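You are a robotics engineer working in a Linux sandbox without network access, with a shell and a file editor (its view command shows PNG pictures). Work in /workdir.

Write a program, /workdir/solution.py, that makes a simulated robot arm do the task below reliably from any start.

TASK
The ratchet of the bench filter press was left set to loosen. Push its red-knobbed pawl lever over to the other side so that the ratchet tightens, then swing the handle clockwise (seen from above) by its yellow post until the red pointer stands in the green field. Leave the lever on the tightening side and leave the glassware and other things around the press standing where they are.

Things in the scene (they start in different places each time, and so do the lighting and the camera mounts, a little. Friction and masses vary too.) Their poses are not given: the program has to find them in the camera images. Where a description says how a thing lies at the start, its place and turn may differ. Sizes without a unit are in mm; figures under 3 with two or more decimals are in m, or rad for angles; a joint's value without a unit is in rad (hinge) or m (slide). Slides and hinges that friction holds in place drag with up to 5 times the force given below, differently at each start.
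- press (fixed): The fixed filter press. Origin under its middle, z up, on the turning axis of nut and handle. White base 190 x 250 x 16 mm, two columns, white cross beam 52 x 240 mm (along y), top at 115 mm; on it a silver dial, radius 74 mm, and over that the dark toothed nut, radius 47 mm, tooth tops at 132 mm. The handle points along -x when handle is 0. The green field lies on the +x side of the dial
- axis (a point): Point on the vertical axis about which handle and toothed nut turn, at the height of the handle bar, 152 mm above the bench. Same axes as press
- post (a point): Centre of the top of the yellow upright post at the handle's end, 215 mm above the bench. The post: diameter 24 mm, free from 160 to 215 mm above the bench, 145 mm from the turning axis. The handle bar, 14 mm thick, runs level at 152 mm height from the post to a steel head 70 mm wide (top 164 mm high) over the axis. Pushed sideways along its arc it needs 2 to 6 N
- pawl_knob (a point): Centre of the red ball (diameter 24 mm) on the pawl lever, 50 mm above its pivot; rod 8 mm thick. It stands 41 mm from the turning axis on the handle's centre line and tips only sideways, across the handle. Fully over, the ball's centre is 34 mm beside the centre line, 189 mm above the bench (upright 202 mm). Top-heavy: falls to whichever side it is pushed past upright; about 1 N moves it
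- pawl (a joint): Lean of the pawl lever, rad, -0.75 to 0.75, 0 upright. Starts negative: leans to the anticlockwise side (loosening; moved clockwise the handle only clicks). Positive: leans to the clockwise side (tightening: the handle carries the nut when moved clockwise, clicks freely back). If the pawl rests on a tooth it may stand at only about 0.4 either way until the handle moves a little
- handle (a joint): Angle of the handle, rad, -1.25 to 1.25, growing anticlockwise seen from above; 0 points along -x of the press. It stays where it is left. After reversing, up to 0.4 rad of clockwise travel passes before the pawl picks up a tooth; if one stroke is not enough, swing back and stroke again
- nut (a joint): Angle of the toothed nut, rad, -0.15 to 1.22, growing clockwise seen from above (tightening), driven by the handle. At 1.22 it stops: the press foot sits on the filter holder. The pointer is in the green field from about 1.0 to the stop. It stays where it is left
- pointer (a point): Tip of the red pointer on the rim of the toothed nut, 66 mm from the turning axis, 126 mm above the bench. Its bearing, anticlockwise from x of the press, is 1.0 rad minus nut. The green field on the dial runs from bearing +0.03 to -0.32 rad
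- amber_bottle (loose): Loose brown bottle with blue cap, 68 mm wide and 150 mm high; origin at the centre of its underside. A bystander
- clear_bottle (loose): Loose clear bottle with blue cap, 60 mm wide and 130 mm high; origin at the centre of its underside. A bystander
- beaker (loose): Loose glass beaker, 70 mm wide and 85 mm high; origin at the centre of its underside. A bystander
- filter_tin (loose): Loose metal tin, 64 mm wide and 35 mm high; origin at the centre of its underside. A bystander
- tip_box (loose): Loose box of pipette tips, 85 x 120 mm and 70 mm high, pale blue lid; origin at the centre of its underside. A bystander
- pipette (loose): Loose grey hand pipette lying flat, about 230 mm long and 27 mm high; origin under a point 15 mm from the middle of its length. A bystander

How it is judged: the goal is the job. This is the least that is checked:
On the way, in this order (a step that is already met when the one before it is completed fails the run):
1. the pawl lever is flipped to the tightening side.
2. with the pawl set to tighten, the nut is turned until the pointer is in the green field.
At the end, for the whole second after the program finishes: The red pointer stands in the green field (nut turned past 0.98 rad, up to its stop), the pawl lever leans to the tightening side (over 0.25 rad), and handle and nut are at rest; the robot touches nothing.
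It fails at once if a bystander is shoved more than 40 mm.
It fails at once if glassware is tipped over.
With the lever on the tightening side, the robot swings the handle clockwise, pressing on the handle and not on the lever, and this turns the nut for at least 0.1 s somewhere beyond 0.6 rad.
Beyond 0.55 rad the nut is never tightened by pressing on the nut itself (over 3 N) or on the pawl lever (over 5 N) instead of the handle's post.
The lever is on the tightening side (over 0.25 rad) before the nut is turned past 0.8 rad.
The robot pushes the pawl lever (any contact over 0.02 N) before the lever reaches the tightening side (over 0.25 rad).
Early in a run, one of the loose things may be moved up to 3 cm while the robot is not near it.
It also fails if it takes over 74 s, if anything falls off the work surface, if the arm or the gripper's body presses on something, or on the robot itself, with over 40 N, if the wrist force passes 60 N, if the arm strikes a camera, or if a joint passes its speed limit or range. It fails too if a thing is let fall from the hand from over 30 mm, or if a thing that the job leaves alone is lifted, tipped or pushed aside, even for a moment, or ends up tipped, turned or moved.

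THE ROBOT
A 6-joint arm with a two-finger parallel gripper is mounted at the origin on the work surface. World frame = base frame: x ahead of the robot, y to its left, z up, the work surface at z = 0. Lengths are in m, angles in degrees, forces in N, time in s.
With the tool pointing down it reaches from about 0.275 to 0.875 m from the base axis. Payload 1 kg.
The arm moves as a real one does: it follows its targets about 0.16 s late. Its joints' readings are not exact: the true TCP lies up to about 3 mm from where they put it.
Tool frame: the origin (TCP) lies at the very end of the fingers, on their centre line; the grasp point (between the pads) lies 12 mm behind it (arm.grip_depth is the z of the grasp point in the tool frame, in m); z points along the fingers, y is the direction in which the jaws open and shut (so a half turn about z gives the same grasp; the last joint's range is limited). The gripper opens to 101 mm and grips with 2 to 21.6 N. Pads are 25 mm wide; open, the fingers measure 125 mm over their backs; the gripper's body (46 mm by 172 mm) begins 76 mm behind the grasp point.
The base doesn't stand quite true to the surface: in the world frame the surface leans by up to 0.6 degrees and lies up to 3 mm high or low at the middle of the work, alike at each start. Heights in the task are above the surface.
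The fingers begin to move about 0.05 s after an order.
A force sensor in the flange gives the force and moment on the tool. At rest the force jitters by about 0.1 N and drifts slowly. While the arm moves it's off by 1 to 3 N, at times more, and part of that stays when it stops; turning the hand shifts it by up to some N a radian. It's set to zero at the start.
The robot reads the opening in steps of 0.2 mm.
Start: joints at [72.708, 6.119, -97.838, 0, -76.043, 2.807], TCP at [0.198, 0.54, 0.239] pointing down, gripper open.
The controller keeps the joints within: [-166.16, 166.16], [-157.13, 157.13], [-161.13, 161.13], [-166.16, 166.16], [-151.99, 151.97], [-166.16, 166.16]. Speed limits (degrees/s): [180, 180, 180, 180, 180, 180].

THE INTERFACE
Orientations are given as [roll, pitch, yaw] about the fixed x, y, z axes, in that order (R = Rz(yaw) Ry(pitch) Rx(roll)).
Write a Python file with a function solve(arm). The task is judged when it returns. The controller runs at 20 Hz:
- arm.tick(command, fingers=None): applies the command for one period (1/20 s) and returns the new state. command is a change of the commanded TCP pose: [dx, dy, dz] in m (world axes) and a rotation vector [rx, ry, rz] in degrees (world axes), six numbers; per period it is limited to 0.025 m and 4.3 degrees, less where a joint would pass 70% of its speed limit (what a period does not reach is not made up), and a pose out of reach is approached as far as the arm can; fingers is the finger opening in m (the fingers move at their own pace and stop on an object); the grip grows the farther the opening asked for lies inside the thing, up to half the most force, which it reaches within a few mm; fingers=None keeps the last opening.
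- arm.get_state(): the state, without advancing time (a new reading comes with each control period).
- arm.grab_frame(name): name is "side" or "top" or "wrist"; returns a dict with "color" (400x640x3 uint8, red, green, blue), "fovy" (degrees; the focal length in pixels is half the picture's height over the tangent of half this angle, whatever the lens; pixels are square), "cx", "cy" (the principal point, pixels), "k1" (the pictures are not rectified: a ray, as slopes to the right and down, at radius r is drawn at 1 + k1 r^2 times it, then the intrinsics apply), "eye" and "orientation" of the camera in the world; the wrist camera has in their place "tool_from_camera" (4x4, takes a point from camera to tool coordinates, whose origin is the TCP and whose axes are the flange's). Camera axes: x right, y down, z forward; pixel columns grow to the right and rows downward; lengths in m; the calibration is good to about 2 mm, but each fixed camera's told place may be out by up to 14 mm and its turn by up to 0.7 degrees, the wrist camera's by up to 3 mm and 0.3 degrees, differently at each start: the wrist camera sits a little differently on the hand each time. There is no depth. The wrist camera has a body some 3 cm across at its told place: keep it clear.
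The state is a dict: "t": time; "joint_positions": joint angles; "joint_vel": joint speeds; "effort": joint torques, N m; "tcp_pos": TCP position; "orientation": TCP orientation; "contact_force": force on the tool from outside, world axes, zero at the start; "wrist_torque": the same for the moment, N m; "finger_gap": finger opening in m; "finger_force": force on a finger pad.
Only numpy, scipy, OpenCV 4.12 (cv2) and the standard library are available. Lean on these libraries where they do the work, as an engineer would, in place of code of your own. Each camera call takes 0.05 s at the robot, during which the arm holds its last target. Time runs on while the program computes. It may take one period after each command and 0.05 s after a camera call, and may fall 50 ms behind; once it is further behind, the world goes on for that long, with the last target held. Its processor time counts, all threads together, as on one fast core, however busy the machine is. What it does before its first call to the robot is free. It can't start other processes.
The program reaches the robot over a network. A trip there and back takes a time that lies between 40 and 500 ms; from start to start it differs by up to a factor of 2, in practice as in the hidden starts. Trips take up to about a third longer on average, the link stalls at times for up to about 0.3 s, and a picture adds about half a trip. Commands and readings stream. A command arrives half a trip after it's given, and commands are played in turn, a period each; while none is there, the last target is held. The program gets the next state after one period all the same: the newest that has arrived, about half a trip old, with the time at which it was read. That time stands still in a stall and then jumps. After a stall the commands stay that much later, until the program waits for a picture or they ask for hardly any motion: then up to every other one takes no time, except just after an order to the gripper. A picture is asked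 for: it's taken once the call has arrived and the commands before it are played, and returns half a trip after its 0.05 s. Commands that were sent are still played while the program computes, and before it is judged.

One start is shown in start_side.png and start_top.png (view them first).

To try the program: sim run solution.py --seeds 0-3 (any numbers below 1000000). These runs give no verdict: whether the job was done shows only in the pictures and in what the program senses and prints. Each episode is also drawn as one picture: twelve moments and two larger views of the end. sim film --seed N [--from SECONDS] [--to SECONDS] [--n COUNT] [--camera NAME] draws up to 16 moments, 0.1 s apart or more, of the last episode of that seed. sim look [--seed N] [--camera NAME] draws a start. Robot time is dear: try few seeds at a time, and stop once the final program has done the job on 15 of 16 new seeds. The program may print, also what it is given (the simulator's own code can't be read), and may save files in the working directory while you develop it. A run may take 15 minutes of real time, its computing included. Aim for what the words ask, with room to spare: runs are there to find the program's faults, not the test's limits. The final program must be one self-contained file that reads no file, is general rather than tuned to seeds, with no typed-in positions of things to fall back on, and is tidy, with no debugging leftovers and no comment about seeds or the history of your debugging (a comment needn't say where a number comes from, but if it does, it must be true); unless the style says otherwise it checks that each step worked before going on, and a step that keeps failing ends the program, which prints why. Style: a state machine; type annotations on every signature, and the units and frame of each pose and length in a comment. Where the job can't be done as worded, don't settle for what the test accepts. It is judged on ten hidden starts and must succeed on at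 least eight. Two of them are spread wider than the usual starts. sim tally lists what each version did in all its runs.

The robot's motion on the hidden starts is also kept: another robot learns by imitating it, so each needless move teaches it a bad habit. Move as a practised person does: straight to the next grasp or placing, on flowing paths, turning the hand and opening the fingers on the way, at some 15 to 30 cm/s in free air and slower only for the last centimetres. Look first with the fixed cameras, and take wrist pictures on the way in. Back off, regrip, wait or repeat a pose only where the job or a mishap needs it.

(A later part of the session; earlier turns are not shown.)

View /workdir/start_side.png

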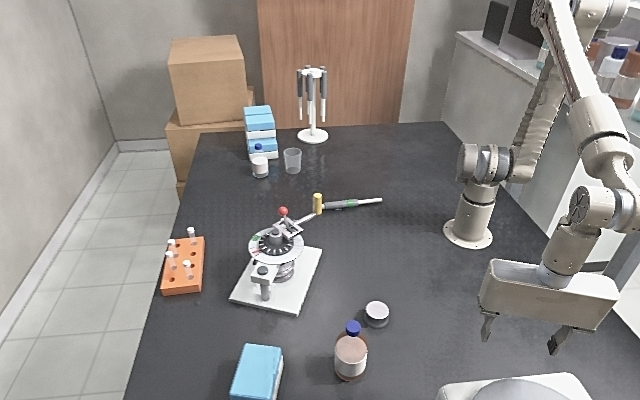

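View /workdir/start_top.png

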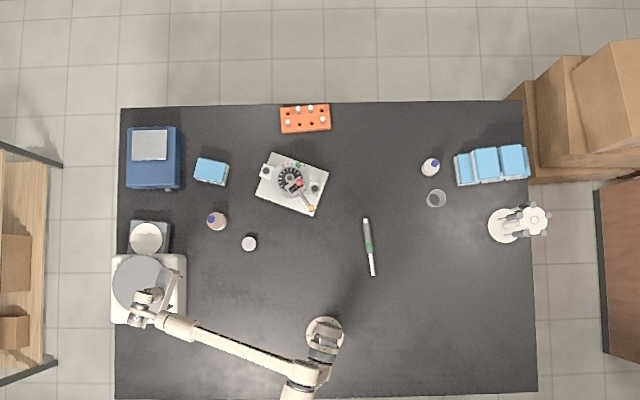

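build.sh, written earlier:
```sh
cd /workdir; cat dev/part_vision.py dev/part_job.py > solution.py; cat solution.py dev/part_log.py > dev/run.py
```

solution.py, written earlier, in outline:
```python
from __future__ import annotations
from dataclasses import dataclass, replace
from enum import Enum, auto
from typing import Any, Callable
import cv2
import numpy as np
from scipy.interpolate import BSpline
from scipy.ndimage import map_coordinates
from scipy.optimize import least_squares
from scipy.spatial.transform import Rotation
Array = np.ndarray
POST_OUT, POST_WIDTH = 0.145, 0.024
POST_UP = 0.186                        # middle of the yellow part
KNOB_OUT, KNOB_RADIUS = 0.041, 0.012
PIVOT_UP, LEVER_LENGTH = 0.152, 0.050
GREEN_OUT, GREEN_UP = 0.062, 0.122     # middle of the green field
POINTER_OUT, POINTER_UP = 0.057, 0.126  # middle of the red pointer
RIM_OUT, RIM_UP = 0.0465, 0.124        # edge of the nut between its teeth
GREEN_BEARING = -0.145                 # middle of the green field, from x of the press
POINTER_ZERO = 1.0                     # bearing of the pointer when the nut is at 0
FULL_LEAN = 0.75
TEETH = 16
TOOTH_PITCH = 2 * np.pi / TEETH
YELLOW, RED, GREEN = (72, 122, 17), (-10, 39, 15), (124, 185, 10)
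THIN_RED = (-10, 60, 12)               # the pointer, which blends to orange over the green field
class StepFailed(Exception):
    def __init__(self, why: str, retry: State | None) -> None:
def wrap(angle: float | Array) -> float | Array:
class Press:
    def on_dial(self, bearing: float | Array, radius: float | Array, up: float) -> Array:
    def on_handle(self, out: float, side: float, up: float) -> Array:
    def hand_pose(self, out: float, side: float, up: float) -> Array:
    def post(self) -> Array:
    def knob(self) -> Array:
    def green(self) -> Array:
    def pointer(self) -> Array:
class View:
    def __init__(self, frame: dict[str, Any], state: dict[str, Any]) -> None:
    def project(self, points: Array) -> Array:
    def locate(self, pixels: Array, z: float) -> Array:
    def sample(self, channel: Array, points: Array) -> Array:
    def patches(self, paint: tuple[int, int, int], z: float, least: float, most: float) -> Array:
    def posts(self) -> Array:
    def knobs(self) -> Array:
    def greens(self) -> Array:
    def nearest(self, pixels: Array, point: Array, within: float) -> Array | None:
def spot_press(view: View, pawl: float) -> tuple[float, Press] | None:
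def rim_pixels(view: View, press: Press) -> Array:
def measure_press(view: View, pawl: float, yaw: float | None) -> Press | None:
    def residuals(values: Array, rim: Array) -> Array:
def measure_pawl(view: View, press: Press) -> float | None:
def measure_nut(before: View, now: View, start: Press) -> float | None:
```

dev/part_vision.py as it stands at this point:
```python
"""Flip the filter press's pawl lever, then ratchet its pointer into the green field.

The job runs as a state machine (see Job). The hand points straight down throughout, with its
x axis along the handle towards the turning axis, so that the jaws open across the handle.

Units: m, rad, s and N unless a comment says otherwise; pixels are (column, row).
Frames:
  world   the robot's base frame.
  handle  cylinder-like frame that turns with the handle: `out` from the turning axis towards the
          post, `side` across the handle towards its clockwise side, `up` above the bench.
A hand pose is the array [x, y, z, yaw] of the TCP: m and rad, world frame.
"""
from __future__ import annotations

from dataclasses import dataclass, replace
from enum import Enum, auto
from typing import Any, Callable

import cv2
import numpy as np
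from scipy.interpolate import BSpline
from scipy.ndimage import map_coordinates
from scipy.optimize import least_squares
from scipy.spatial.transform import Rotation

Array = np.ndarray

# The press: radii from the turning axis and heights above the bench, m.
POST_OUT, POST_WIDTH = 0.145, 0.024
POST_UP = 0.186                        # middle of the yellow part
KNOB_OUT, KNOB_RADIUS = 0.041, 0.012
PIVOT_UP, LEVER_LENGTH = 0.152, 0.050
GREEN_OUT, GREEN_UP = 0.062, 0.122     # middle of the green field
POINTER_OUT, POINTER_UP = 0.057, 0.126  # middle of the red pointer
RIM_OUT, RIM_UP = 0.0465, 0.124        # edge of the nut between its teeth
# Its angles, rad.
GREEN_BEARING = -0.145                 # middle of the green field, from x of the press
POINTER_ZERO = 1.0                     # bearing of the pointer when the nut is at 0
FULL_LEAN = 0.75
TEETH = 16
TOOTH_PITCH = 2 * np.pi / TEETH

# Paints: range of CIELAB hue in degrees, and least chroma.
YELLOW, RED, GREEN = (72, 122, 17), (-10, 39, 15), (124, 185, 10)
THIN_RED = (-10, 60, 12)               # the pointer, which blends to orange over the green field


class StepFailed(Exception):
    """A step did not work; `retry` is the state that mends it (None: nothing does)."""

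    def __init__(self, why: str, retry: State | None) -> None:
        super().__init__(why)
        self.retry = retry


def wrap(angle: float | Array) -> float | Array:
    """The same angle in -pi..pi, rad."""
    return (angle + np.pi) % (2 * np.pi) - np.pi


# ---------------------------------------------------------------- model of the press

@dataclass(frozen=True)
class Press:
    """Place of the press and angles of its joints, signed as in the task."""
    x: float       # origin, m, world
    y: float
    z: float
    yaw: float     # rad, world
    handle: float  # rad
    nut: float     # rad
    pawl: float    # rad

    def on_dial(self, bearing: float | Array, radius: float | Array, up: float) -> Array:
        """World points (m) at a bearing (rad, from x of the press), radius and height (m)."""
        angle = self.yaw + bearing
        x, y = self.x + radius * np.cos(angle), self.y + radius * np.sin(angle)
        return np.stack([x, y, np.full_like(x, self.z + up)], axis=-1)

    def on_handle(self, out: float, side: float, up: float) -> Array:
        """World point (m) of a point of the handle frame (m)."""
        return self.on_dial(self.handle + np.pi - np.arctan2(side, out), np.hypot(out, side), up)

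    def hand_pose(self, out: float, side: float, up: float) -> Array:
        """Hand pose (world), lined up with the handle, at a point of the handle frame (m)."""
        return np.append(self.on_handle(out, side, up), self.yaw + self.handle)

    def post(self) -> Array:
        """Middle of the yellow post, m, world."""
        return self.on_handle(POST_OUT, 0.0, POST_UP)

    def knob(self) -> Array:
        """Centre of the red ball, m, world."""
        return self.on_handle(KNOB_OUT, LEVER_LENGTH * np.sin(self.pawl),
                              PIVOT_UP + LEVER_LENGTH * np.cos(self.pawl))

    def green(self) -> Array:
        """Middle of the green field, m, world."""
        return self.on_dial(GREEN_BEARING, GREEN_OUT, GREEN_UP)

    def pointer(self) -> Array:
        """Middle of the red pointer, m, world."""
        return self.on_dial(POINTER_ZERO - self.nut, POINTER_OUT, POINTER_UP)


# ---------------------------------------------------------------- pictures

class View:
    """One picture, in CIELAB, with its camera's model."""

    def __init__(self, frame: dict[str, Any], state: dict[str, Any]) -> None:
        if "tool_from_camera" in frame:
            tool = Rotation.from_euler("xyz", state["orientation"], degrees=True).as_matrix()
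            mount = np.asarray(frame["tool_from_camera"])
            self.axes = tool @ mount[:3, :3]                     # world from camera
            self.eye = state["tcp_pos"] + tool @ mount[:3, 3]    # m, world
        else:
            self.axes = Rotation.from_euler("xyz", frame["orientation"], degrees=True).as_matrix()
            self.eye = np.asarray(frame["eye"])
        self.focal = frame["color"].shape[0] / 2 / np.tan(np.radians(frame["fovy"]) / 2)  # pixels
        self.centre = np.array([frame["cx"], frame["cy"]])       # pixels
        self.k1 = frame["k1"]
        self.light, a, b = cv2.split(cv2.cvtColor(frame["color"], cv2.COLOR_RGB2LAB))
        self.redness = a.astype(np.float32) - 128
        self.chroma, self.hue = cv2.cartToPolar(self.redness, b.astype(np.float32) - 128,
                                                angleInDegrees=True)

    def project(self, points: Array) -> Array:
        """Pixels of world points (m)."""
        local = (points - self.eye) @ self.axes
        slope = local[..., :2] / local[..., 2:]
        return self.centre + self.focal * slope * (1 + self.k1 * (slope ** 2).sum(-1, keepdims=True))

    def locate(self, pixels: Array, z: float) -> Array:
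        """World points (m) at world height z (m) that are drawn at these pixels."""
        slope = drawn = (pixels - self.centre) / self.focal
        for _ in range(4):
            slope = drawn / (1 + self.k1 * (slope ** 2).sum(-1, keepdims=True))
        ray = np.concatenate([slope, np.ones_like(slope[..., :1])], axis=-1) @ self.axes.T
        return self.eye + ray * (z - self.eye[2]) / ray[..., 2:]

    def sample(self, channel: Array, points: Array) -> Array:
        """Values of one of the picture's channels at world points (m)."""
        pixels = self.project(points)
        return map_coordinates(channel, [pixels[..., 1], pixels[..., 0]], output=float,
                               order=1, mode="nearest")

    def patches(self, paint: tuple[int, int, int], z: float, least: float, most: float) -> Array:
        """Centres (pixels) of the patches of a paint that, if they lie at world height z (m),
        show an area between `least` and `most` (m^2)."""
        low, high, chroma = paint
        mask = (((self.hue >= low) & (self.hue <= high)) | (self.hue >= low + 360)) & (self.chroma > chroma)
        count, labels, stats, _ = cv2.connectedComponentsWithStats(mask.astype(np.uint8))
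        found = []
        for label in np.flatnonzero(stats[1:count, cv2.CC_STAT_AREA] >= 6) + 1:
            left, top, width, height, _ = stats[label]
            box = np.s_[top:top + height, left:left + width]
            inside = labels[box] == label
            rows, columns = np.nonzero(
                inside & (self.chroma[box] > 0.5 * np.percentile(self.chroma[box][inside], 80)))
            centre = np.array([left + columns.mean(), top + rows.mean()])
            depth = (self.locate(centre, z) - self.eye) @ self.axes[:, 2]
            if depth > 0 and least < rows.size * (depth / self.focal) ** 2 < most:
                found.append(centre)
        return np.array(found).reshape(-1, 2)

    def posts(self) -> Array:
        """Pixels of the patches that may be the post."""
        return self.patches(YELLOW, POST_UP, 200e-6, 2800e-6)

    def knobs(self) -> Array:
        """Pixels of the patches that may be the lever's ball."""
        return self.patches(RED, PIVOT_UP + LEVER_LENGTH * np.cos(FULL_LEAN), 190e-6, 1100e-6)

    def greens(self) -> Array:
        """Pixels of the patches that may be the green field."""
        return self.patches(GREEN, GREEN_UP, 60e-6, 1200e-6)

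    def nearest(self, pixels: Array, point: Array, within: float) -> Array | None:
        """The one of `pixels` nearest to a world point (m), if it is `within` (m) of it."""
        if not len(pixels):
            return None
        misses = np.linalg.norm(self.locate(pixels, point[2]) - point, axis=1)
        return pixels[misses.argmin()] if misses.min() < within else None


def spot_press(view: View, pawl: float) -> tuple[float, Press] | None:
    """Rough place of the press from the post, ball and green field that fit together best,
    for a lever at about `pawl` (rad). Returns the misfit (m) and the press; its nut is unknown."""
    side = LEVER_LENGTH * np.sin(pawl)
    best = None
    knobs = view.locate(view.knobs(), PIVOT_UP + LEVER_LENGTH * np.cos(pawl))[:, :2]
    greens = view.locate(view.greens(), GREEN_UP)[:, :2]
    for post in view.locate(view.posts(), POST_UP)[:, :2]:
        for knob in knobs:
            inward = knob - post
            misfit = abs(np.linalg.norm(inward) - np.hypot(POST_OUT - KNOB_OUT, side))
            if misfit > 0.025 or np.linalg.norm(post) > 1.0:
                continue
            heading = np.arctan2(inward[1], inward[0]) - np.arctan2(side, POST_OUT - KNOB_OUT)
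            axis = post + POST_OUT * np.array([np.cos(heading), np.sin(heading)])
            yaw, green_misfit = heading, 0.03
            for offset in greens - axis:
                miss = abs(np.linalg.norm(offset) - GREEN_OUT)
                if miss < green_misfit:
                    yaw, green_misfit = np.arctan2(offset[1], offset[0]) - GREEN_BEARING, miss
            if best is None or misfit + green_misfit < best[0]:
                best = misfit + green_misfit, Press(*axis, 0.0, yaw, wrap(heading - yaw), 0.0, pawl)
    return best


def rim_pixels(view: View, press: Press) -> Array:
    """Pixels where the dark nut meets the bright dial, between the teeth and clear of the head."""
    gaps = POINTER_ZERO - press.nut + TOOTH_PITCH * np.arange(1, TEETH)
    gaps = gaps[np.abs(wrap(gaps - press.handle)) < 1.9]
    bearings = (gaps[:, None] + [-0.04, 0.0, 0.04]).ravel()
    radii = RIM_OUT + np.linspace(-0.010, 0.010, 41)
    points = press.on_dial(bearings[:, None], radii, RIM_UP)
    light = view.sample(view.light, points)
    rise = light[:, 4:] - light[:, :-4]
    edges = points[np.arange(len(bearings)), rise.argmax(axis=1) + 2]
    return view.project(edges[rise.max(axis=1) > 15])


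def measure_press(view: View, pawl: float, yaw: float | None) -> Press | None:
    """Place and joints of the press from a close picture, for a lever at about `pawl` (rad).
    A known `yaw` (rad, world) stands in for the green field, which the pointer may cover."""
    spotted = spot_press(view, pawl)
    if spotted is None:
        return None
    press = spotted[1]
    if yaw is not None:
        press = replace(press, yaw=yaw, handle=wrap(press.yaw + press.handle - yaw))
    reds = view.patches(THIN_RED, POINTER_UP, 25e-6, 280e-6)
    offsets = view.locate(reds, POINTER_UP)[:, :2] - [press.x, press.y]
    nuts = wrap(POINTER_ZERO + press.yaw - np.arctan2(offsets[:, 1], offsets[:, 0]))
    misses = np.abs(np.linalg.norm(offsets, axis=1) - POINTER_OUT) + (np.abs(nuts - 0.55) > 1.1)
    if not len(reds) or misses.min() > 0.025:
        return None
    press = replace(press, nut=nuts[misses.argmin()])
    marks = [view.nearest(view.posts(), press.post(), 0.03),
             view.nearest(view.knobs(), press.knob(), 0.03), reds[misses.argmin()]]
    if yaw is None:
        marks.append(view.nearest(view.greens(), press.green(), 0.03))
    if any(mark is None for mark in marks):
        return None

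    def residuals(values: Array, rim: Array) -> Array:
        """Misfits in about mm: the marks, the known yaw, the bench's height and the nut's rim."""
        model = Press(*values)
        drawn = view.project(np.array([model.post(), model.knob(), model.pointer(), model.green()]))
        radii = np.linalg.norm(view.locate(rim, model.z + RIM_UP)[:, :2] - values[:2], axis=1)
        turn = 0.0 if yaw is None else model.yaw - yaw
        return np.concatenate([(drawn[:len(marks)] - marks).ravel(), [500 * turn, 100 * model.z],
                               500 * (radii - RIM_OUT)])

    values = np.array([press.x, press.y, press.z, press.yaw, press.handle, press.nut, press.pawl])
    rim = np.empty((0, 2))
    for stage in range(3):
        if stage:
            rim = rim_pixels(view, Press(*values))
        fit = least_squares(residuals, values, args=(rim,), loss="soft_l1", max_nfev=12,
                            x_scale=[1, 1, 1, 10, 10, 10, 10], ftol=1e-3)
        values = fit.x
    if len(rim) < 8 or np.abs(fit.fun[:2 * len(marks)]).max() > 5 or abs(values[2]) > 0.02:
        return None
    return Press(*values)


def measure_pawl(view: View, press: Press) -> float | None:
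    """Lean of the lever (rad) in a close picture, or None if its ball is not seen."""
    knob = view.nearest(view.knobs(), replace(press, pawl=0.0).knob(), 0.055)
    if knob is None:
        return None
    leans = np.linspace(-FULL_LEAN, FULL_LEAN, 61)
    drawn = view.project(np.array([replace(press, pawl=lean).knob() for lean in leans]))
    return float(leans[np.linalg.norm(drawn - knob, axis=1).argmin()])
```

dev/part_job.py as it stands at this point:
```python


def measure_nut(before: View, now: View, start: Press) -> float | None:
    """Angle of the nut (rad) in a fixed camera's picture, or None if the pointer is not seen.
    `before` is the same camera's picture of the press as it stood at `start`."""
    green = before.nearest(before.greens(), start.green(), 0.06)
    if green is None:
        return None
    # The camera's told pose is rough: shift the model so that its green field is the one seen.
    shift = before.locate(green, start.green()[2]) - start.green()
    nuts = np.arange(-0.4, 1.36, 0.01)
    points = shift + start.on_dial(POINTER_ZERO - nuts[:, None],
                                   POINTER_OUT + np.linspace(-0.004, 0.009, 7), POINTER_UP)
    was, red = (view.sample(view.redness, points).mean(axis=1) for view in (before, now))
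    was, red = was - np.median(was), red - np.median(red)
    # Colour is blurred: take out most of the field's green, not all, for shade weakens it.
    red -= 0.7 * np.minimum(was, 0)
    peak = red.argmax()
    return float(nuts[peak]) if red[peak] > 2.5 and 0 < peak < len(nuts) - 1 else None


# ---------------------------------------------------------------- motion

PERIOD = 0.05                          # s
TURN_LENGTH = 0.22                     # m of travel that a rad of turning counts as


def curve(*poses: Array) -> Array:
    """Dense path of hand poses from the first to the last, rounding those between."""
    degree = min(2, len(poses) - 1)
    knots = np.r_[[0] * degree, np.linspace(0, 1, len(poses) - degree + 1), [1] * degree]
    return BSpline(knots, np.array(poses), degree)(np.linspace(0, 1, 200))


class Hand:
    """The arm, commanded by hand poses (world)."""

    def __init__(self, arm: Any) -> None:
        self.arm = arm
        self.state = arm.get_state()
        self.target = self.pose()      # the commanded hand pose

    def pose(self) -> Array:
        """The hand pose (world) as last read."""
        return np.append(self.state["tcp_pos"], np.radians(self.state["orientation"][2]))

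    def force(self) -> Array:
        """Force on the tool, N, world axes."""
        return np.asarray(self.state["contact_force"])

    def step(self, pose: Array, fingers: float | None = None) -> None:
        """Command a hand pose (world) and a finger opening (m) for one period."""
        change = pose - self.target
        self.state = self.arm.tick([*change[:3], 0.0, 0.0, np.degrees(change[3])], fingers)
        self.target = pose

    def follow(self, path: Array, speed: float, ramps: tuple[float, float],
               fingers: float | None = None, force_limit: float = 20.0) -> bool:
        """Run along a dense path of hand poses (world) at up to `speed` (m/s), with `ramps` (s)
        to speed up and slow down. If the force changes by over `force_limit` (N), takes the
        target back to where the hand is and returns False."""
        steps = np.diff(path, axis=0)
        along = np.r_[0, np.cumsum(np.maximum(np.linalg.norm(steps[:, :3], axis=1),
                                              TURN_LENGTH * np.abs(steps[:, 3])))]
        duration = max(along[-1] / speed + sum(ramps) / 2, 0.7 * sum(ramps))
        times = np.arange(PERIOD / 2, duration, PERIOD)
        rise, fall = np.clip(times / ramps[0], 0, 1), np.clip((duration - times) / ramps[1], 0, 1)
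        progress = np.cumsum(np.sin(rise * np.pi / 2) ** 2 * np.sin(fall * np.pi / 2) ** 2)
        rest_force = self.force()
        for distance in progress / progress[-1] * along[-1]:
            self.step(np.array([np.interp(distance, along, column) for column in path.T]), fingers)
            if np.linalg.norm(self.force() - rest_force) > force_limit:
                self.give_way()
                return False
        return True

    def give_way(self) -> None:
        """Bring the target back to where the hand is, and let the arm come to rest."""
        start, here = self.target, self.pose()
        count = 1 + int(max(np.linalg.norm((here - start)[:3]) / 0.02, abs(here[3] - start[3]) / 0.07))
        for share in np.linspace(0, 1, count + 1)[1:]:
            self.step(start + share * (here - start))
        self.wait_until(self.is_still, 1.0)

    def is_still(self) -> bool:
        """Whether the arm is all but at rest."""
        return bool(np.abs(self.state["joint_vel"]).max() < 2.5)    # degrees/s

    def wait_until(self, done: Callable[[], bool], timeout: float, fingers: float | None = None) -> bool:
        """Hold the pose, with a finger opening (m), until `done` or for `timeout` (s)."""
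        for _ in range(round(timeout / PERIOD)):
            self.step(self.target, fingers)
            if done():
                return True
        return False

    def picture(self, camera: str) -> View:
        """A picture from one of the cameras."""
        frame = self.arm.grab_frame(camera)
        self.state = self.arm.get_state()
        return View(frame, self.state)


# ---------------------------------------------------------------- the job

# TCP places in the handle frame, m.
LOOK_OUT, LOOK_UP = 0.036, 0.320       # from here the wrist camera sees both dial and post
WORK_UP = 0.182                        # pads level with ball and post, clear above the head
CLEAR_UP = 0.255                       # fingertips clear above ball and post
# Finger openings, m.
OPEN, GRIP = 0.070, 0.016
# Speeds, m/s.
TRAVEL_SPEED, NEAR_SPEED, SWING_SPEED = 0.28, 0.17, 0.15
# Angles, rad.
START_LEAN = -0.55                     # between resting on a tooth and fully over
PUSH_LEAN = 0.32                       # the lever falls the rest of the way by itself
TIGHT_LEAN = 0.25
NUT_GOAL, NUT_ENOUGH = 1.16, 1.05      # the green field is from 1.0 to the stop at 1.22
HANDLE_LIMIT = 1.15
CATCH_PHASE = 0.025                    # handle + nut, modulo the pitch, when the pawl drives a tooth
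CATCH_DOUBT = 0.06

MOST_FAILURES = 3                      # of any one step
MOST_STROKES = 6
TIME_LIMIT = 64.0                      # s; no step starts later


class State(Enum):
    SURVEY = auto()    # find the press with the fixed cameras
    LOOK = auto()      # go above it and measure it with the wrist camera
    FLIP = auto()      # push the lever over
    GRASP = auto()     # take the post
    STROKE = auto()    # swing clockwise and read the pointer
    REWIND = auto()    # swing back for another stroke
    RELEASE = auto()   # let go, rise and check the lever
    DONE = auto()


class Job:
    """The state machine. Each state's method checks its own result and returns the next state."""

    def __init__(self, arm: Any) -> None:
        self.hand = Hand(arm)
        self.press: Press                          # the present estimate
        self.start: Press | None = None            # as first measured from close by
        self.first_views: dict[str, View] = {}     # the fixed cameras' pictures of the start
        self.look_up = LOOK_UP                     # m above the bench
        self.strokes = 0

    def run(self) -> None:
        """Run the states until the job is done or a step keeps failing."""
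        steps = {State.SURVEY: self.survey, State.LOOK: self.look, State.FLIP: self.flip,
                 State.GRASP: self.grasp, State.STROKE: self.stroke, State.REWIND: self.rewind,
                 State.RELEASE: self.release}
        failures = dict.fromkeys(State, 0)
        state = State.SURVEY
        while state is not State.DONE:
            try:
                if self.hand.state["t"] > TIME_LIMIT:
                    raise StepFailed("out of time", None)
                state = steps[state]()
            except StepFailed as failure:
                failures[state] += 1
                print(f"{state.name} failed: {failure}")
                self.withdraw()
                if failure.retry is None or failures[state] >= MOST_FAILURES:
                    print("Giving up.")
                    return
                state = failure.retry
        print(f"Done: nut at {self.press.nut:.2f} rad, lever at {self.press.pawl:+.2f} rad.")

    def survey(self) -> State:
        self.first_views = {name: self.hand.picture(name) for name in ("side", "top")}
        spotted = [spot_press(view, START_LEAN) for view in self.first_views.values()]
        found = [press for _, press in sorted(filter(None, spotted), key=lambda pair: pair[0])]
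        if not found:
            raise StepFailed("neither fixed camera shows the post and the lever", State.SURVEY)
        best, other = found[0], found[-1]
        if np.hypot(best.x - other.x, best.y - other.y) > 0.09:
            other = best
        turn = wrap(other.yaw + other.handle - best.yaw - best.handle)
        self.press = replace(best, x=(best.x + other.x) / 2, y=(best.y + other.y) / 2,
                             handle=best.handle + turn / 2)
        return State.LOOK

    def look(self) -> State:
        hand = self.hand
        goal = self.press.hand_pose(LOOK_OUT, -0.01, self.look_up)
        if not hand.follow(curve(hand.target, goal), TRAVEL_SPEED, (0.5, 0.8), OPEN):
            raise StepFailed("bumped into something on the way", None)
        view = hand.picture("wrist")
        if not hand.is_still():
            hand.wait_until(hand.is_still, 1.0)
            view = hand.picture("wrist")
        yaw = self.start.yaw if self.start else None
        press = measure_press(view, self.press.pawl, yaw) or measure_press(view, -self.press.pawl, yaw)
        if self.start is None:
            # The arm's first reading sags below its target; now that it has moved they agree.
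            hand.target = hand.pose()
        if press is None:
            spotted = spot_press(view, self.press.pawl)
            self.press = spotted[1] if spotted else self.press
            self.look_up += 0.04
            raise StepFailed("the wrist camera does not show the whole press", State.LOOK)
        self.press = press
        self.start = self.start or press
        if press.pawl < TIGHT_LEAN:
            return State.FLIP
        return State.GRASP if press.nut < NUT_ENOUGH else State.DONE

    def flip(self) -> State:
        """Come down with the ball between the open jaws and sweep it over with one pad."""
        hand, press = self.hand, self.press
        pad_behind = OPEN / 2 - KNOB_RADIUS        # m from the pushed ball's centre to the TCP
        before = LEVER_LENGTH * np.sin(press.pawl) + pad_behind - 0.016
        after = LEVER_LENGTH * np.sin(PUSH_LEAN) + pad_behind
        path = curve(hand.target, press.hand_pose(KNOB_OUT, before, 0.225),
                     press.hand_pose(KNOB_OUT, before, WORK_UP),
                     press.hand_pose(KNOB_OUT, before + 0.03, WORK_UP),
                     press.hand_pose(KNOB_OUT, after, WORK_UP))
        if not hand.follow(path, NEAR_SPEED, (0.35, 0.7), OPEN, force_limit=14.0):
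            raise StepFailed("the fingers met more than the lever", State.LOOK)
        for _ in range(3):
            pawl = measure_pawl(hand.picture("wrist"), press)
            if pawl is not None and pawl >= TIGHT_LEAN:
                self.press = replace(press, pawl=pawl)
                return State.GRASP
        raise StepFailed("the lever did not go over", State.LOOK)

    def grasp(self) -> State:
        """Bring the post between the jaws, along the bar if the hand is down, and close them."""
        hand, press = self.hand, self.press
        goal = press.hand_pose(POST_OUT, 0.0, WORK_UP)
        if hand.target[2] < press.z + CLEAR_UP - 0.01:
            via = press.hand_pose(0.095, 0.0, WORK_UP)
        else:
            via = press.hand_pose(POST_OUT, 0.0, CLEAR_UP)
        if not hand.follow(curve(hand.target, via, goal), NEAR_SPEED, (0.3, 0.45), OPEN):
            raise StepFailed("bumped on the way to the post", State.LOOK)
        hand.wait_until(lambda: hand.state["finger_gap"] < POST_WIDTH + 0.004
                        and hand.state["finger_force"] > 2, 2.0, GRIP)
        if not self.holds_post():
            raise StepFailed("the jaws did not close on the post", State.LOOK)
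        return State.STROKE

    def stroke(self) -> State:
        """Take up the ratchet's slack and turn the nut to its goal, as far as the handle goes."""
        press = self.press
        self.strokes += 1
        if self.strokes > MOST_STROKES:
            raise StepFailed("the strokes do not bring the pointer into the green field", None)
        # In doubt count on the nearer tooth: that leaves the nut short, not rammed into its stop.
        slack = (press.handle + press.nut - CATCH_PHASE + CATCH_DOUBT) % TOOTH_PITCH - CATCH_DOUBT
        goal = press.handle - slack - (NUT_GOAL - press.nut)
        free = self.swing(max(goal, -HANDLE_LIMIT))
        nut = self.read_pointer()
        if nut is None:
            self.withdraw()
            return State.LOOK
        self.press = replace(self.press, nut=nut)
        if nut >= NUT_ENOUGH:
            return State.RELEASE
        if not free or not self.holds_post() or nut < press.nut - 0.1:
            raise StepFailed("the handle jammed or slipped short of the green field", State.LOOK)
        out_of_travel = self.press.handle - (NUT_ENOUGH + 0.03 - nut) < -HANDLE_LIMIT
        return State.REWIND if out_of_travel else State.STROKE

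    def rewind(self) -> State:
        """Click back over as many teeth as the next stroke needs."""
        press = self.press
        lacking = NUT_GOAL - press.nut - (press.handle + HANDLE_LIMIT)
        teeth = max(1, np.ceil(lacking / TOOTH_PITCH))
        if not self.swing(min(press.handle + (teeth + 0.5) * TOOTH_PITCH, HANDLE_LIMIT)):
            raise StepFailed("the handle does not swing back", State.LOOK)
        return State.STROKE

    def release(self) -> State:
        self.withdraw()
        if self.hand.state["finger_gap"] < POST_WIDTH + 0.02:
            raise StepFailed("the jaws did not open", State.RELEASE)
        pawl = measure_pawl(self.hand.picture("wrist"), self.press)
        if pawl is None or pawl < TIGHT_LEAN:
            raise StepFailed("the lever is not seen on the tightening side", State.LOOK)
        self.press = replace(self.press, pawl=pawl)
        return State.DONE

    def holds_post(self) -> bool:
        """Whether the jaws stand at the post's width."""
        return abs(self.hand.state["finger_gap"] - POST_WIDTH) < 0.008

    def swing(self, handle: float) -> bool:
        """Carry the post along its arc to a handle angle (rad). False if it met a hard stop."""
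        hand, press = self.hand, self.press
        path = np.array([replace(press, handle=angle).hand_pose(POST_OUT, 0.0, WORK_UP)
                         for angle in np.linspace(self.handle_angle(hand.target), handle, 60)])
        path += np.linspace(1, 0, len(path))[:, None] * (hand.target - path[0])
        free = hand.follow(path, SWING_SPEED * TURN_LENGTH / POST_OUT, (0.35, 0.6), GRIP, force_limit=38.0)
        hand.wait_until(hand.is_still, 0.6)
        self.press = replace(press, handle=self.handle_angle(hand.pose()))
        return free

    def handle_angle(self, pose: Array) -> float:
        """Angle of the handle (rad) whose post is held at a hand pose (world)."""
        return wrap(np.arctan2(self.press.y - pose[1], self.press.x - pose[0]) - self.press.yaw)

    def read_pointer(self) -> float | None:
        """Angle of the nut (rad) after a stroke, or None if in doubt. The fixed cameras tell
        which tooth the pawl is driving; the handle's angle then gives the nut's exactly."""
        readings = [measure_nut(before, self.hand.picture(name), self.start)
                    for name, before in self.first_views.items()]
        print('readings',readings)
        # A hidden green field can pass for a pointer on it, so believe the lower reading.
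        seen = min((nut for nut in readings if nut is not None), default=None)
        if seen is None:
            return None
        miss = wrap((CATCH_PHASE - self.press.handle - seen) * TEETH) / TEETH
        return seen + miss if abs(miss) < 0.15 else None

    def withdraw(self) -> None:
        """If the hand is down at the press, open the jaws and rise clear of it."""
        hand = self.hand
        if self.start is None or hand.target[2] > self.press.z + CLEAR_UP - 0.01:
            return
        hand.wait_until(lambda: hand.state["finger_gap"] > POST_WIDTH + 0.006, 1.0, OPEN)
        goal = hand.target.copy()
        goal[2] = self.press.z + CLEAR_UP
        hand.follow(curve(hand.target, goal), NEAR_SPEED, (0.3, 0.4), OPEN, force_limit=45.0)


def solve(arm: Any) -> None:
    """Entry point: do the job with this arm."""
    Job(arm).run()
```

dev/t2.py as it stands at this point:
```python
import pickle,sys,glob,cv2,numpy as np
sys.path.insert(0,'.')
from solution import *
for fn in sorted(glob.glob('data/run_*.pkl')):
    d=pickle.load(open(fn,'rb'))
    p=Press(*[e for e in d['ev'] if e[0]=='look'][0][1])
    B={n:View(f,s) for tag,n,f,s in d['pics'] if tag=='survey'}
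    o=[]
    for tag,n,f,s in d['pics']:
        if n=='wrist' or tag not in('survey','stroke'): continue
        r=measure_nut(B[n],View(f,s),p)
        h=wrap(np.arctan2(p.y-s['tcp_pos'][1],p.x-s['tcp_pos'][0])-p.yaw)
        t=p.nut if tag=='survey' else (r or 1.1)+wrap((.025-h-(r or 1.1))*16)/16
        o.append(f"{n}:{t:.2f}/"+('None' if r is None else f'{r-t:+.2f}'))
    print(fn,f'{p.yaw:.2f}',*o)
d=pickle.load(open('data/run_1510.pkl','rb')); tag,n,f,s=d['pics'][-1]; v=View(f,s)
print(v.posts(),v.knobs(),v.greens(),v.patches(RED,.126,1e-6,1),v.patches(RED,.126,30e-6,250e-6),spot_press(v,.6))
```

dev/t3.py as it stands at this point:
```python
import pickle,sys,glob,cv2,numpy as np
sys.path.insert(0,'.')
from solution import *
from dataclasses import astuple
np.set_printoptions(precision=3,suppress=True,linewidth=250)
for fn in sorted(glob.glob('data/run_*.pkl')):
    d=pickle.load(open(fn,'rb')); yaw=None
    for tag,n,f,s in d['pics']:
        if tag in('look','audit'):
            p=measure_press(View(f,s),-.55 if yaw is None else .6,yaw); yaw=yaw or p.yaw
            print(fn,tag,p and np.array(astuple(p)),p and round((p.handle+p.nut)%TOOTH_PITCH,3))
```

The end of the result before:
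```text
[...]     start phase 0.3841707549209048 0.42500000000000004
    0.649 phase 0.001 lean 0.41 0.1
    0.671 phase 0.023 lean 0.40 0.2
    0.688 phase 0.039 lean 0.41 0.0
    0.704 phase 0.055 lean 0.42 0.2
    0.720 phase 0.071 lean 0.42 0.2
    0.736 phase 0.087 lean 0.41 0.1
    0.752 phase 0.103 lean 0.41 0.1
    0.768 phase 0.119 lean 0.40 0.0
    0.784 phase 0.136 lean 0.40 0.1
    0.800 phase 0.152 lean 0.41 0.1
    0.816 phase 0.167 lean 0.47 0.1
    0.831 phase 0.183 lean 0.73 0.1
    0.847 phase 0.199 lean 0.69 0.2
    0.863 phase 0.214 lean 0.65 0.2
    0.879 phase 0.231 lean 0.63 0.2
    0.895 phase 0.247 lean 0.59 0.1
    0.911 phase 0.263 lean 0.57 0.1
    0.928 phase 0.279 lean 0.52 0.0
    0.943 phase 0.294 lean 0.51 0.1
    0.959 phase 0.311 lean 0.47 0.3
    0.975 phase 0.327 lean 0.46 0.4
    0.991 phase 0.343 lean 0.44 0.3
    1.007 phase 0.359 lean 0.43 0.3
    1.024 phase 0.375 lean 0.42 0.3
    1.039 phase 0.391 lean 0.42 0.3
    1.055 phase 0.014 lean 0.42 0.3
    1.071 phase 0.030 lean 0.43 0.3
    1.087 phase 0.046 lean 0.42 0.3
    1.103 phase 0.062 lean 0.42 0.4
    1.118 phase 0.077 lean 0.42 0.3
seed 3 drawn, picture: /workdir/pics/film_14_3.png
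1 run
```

```bash
cd /workdir; python3 - <<'E'
v=open('dev/part_vision.py').read()
v=v.replace("np.append(self.on_handle(out, side, up), self.yaw + self.handle)","np.append(self.on_handle(out, side, up), wrap(self.yaw + self.handle))")
v=v.replace('''TOOTH_PITCH = 2 * np.pi / TEETH
''','''TOOTH_PITCH = 2 * np.pi / TEETH
# The ratchet's phase is handle + nut, modulo the pitch. The pawl drives a tooth at CATCH_PHASE.
# It drops into the gap before that tooth only from about 0.17; below, it rides on to the next.
# DROP_PHASE errs low, which leaves the nut short rather than rammed into its stop.
CATCH_PHASE, DROP_PHASE = 0.015, 0.135
GAP_LEAN = 0.55                        # a lever that leans farther has its pawl down in a gap
''')
v=v.replace('''    def post(self) -> Array:''','''    def slack(self) -> float:
        """Clockwise travel of the handle (rad) before the pawl, set to tighten, drives the nut."""
        lowest = CATCH_PHASE - 0.07 if self.pawl > GAP_LEAN else DROP_PHASE
        return (self.handle + self.nut - lowest) % TOOTH_PITCH + lowest - CATCH_PHASE

    def post(self) -> Array:''')
open('dev/part_vision.py','w').write(v)
j=open('dev/part_job.py').read()
a=j.index('CATCH_PHASE = 0.025'); b=j.index('\nMOST_FAILURES')
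j=j[:a]+'''USUAL_GIVE = 0.05                      # how far the loaded arm trails its target along the arc
'''+j[b:]
j=j.replace('1.16, 1.05 ','1.13, 1.04 ')
a=j.index('        # In doubt count on'); b=j.index('    def release')
j=j[:a]+'''        give = max(USUAL_GIVE, press.handle - self.bearing_as_handle(self.hand.target))
        goal = press.handle - press.slack() - (NUT_GOAL - press.nut) - give
        free = self.swing(max(goal, -HANDLE_LIMIT))
        nut = self.read_pointer()
        if nut is None:
            print("The fixed cameras leave the pointer in doubt: looking from close by.")
            self.withdraw()
            return State.LOOK
        self.press = replace(self.press, nut=nut, pawl=FULL_LEAN)
        if nut >= NUT_ENOUGH:
            return State.RELEASE
        if not free or self.hand.state["finger_gap"] < POST_WIDTH - 0.005:
            raise StepFailed("the handle jammed or slipped short of the green field", State.LOOK)
        out_of_travel = self.press.handle - (NUT_GOAL - nut) < -HANDLE_LIMIT
        return State.REWIND if out_of_travel else State.STROKE

    def rewind(self) -> State:
        """Click back over as many teeth as the next stroke needs."""
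        press = self.press
        lacking = NUT_GOAL + USUAL_GIVE - press.nut - (press.handle + HANDLE_LIMIT)
        teeth = np.ceil(lacking / TOOTH_PITCH)
        if not self.swing(min(press.handle + (teeth + 0.7) * TOOTH_PITCH, HANDLE_LIMIT)):
            raise StepFailed("the handle does not swing back", State.LOOK)
        self.press = replace(self.press, pawl=GAP_LEAN)
        return State.STROKE

'''+j[b:]
a=j.index('    def holds_post'); b=j.index('    def swing')
j=j[:a]+j[b:]
j=j.replace("        if not self.holds_post():\n",'        if abs(hand.state["finger_gap"] - POST_WIDTH) > 0.005:\n')
j=j.replace('''        self.press = replace(press, handle=self.handle_angle(hand.pose()))
''','''        # A load that forces the jaws apart leaves the post behind their middle.
        behind = max(0.0, hand.state["finger_gap"] - POST_WIDTH) / 2 / POST_OUT
        self.press = replace(press, handle=self.bearing_as_handle(hand.pose())
                             + np.sign(press.handle - handle) * behind)
''').replace('handle_angle','bearing_as_handle')
j=j.replace('bearing_as_handle','handle_at')
j=j.replace("        print('readings',readings)\n","")
j=j.replace('''               fingers: float | None = None, force_limit: float = 20.0) -> bool:
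        """Run along a dense path of hand poses (world) at up to `speed` (m/s), with `ramps` (s)
        to speed up and slow down. If the force changes by over `force_limit` (N), takes the
        target back to where the hand is and returns False."""''','''               fingers: float, last_fingers: float | None = None, force_limit: float = 25.0) -> bool:
        """Run along a dense path of hand poses (world) at up to `speed` (m/s), with `ramps` (s)
        to speed up and slow down. `fingers` is the opening (m), and `last_fingers` that for the
        last millimetres. If the force changes by over `force_limit` (N), takes the target back
        to where the hand is and returns False."""''')
j=j.replace('''            self.step(np.array([np.interp(distance, along, column) for column in path.T]), fingers)
''','''            if last_fingers is not None and along[-1] - distance < 0.004:
                fingers = last_fingers
            self.step(np.array([np.interp(distance, along, column) for column in path.T]), fingers)
''')
j=j.replace("NEAR_SPEED, (0.3, 0.45), OPEN):","NEAR_SPEED, (0.3, 0.45), OPEN, GRIP):")
open('dev/part_job.py','w').write(j)
E
sh dev/build.sh; cat > dev/t4.py <<'E'
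import pickle,sys,numpy as np
sys.path.insert(0,'.')
import solution as S
from solution import *
np.set_printoptions(precision=3,suppress=True,linewidth=250)
ls=S.least_squares
def f2(*a,**k):
    r=ls(*a,**k); print(r.x,r.nfev,r.fun[:10],len(r.fun)); return r
S.least_squares=f2
d=pickle.load(open('data/run_1510.pkl','rb')); tag,n,f,s=d['pics'][-1]; v=View(f,s)
print(v.patches(THIN_RED,.126,25e-6,280e-6),measure_press(v,.6,-.643))
E
python3 dev/t4.py
```

```text
[ 0.621 -0.075  0.012 -0.643 -0.3    1.125  0.686] 12 [-0.216 -0.585  0.05   6.884  0.128 -0.278  0.016  1.247] 8
[ 0.621 -0.076  0.005 -0.643 -0.302  1.114  0.722] 5 [-0.156 -6.773 -0.24   2.724 -0.029 -0.148  0.     0.453  0.045  0.065] 35
[ 0.621 -0.076  0.005 -0.643 -0.302  1.113  0.721] 3 [-0.156 -6.693 -0.239  2.709 -0.053 -0.274  0.     0.478  0.21   0.21 ] 35
[[306.982  51.744]] None
```

```bash
cd /workdir; cat >> dev/t4.py <<'E'
np.set_printoptions(precision=0)
print(v.posts()); print(v.hue[276:346:3,302:338:3]); print(v.chroma[276:346:3,302:338:3])
print(v.project(Press(0.621,-0.076,0.005,-0.643,-0.302,1.113,0.721).post()))
E
python3 dev/t4.py
```

```text
[ 0.621 -0.075  0.012 -0.643 -0.3    1.125  0.686] 12 [-0.216 -0.585  0.05   6.884  0.128 -0.278  0.016  1.247] 8
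[ 0.621 -0.076  0.005 -0.643 -0.302  1.114  0.722] 5 [-0.156 -6.773 -0.24   2.724 -0.029 -0.148  0.     0.453  0.045  0.065] 35
[ 0.621 -0.076  0.005 -0.643 -0.302  1.113  0.721] 3 [-0.156 -6.693 -0.239  2.709 -0.053 -0.274  0.     0.478  0.21   0.21 ] 35
[[306.982  51.744]] None
[[320. 318.]]
[[270.   0. 270.   0. 333. 315.   0. 315. 315. 270. 270. 270.]
 [315.   0.  45.  76.  76.  56.   0.  27.  63.   0. 270. 270.]
 [270.  45.  82.  85.  85.  80.  84.  84.  84.  90.   0. 270.]
 [  0.  79.  81.  86.  86.  86.  86.  86.  90.  90.  90.   0.]
 [ 90.  76.  86.  82.  83.  87.  87.  87.  90.  93.  90.   0.]
 [ 90.  84.  86.  83.  83.  83.  87.  87.  90.  93.  90.  90.]
 [ 90.  84.  83.  83.  83.  83.  87.  87.  90.  90.  95.  90.]
 [ 90.  85.  83.  83.  83.  83.  86.  87.  90.  90.  90.  90.]
 [ 90.  90.  87.  87.  83.  83.  86.  87.  87.  90.  90.  90.]
 [ 76.  86.  90.  87.  86.  86.  86.  90.  90.  90.  94.  90.]
 [ 90.  86.  87.  87.  87.  86.  86.  90.  90.  92.  94.  90.]
 [ 81.  86.  87.  87.  87.  87.  87.  90.  90.  92.  93.  90.]
 [ 90.  87.  87.  84.  84.  84.  84.  87.  90.  92.  93.  90.]
 [ 82.  84.  87.  88.  88.  88.  90.  92.  90.  92.  93.  98.]
 [ 83.  84.  88.  92.  92.  92.  93.  93.  92.  92.  92.  90.]
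 [ 84.  88.  92.  93.  93.  93.  93.  93.  92.  92.  92.  95.]
 [ 90.  88.  93.  93.  93.  93.  93.  93.  93.  92.  92.  95.]
 [ 90.  92.  92.  93.  93.  93.  93.  93.  93.  92.  92.  90.]
 [ 90.  92.  92.  93.  93.  93.  93.  93.  93.  93.  92.  96.]
 [ 90.  93.  94.  93.  93.  93.  93.  93.  93.  94.  93.  90.]
 [ 90.  90.  93.  94.  92.  93.  93.  93.  94.  92.  90.  90.]
 [  0.  90.  90.  93.  95.  94.  94.  92.  93.  90.  90. 270.]
 [  0.   0.  90.  90.  90.  95.  90.  90.  90.  90.   0.   0.]
 [  0.   0.   0.   0.   0.  90.  90.   0.   0.   0.   0. 270.]]
[[ 1.  0.  1.  2.  2.  3.  0.  4.  1.  1.  1.  1.]
 [ 1.  1.  1.  4.  4.  4.  2.  2.  2.  1.  1.  1.]
 [ 1.  1.  7. 11. 12. 11. 10. 10. 10.  5.  0.  1.]
 [ 0.  5. 12. 15. 15. 16. 16. 16. 18. 13.  3.  1.]
 [ 2.  8. 14. 15. 16. 17. 17. 18. 21. 19.  7.  0.]
 [ 2. 10. 15. 16. 16. 17. 17. 18. 22. 21.  9.  1.]
 [ 3. 10. 16. 17. 16. 17. 17. 18. 22. 22. 11.  1.]
 [ 3. 12. 16. 17. 17. 17. 16. 17. 22. 22. 12.  1.]
 [ 4. 13. 18. 18. 17. 16. 16. 17. 21. 22. 13.  2.]
 [ 4. 14. 18. 18. 16. 16. 16. 18. 22. 23. 14.  2.]
 [ 5. 15. 19. 18. 17. 16. 16. 18. 22. 24. 16.  3.]
 [ 6. 15. 20. 18. 17. 17. 17. 19. 23. 25. 17.  5.]
 [ 7. 17. 20. 19. 19. 19. 20. 22. 25. 26. 19.  6.]
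 [ 7. 18. 22. 24. 25. 26. 28. 29. 30. 30. 20.  7.]
 [ 8. 20. 26. 29. 32. 33. 34. 33. 33. 32. 24.  9.]
 [ 9. 23. 30. 34. 35. 36. 36. 35. 34. 32. 26. 11.]
 [11. 26. 33. 35. 36. 36. 36. 36. 34. 31. 26. 12.]
 [10. 26. 34. 36. 36. 36. 36. 36. 35. 33. 26. 12.]
 [ 8. 24. 34. 36. 36. 36. 37. 36. 36. 34. 24.  9.]
 [ 4. 18. 31. 36. 37. 37. 37. 37. 36. 32. 19.  4.]
 [ 1.  9. 22. 32. 35. 36. 36. 35. 32. 23. 10.  1.]
 [ 0.  1.  9. 19. 25. 28. 28. 25. 19.  9.  2.  1.]
 [ 0.  0.  1.  4.  8. 11. 11.  8.  4.  1.  0.  0.]
 [ 0.  0.  0.  0.  0.  1.  1.  0.  0.  0.  0.  1.]]
[319. 311.]
```

```bash
cd /workdir; python3 - <<'E'
v=open('dev/part_vision.py').read()
v=v.replace('''THIN_RED = ''','''SHADED_YELLOW = (66, 122, 9)           # the post from close by, where its shaded side counts too
THIN_RED = ''')
v=v.replace('''        if "tool_from_camera" in frame:
''','''        self.close = "tool_from_camera" in frame
        if self.close:
''')
v=v.replace('''            rows, columns = np.nonzero(
                inside & (self.chroma[box] > 0.5 * np.percentile(self.chroma[box][inside], 80)))
''','''            # Leave out the halo of blurred colour, which matters more in a distant picture.
            cut = (0.3 if self.close else 0.5) * np.percentile(self.chroma[box][inside], 80)
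            rows, columns = np.nonzero(inside & (self.chroma[box] > cut))
''')
v=v.replace("self.patches(YELLOW, POST_UP","self.patches(SHADED_YELLOW if self.close else YELLOW, POST_UP")
v=v.replace(".max() > 5 or",".max() > 7 or")
open('dev/part_vision.py','w').write(v)
E
sh dev/build.sh; python3 dev/t3.py; cat > dev/t5.py <<'E'
import pickle,sys,glob,cv2,numpy as np
sys.path.insert(0,'.')
from solution import *
from dataclasses import astuple
np.set_printoptions(precision=3,suppress=True,linewidth=250)
rng=np.random.default_rng(0); E=[];bad={'look':0,'top':0,'side':0,'flip':0}; C={'top':[],'side':[]};N=0
for fn in sorted(glob.glob('data/run_*.pkl')):
    d=pickle.load(open(fn,'rb')); P={}
    for tag,n,f,s in d['pics']: P.setdefault(n if tag=='survey' else tag,(f,s))
    p0=measure_press(View(*P['look']),-.55,None)
    for i in range(15):
        N+=1;g=rng.uniform(.65,1.2)*rng.uniform(.96,1.04,3)
        V={k:View({**f,'color':np.clip(f['color']*g,0,255).astype(np.uint8)},s) for k,(f,s) in P.items() if k in bad}
        p=measure_press(V['look'],-.55,None)
        if p is None: bad['look']+=1; print(fn,'look',g)
        else: E.append(np.abs(np.array(astuple(p))-astuple(p0)))
        if measure_pawl(V['flip'],p0) is None: bad['flip']+=1
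        for k in C:
            r=spot_press(V[k],-.55)
            if r is None: bad[k]+=1; print(fn,k,g)
            else: C[k].append([np.hypot(r[1].x-p0.x,r[1].y-p0.y),abs(wrap(r[1].yaw+r[1].handle-p0.yaw-p0.handle))])
print(N,bad,np.max(E,0),{k:np.max(C[k],0) for k in C})
E
python3 dev/t5.py
```

```text
data/run_1510.pkl look [ 0.621 -0.078  0.005 -0.645  0.87   0.128 -0.661] 0.213
data/run_1510.pkl audit [ 0.621 -0.076  0.003 -0.645 -0.306  1.11   0.714] 0.019
data/run_48762.pkl look [ 0.585 -0.025  0.007 -0.432  0.952  0.282 -0.414] 0.056
data/run_48762.pkl look [ 0.585 -0.021  0.007 -0.432 -0.402  1.203  0.743] 0.016
data/run_48762.pkl audit [ 0.585 -0.019  0.006 -0.432 -0.4    1.199  0.742] 0.013
data/run_58754.pkl look [ 0.645 -0.082  0.005 -0.318  0.847  0.23  -0.394] 0.292
data/run_58754.pkl audit [ 0.642 -0.076  0.005 -0.318 -0.3    1.097  0.747] 0.012
data/run_74541.pkl look [ 0.678  0.005  0.008  0.438  0.723  0.134 -0.414] 0.072
data/run_74541.pkl audit [ 0.679  0.01   0.009  0.438 -0.691  1.103  0.731] 0.019
data/run_79754.pkl look [ 0.623 -0.005  0.007  0.385  0.642  0.135 -0.405] 0.383
data/run_79754.pkl audit [ 0.621 -0.003  0.007  0.385 -0.687  1.085  0.76 ] 0.005
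data/run_1510.pkl side [0.646 0.675 0.673]
data/run_58754.pkl top [0.902 0.842 0.896]
75 {'look': 0, 'top': 1, 'side': 1, 'flip': 0} [0.    0.    0.001 0.003 0.005 0.006 0.003] {'top': array([0.033, 0.105]), 'side': array([0.034, 0.078])}
```

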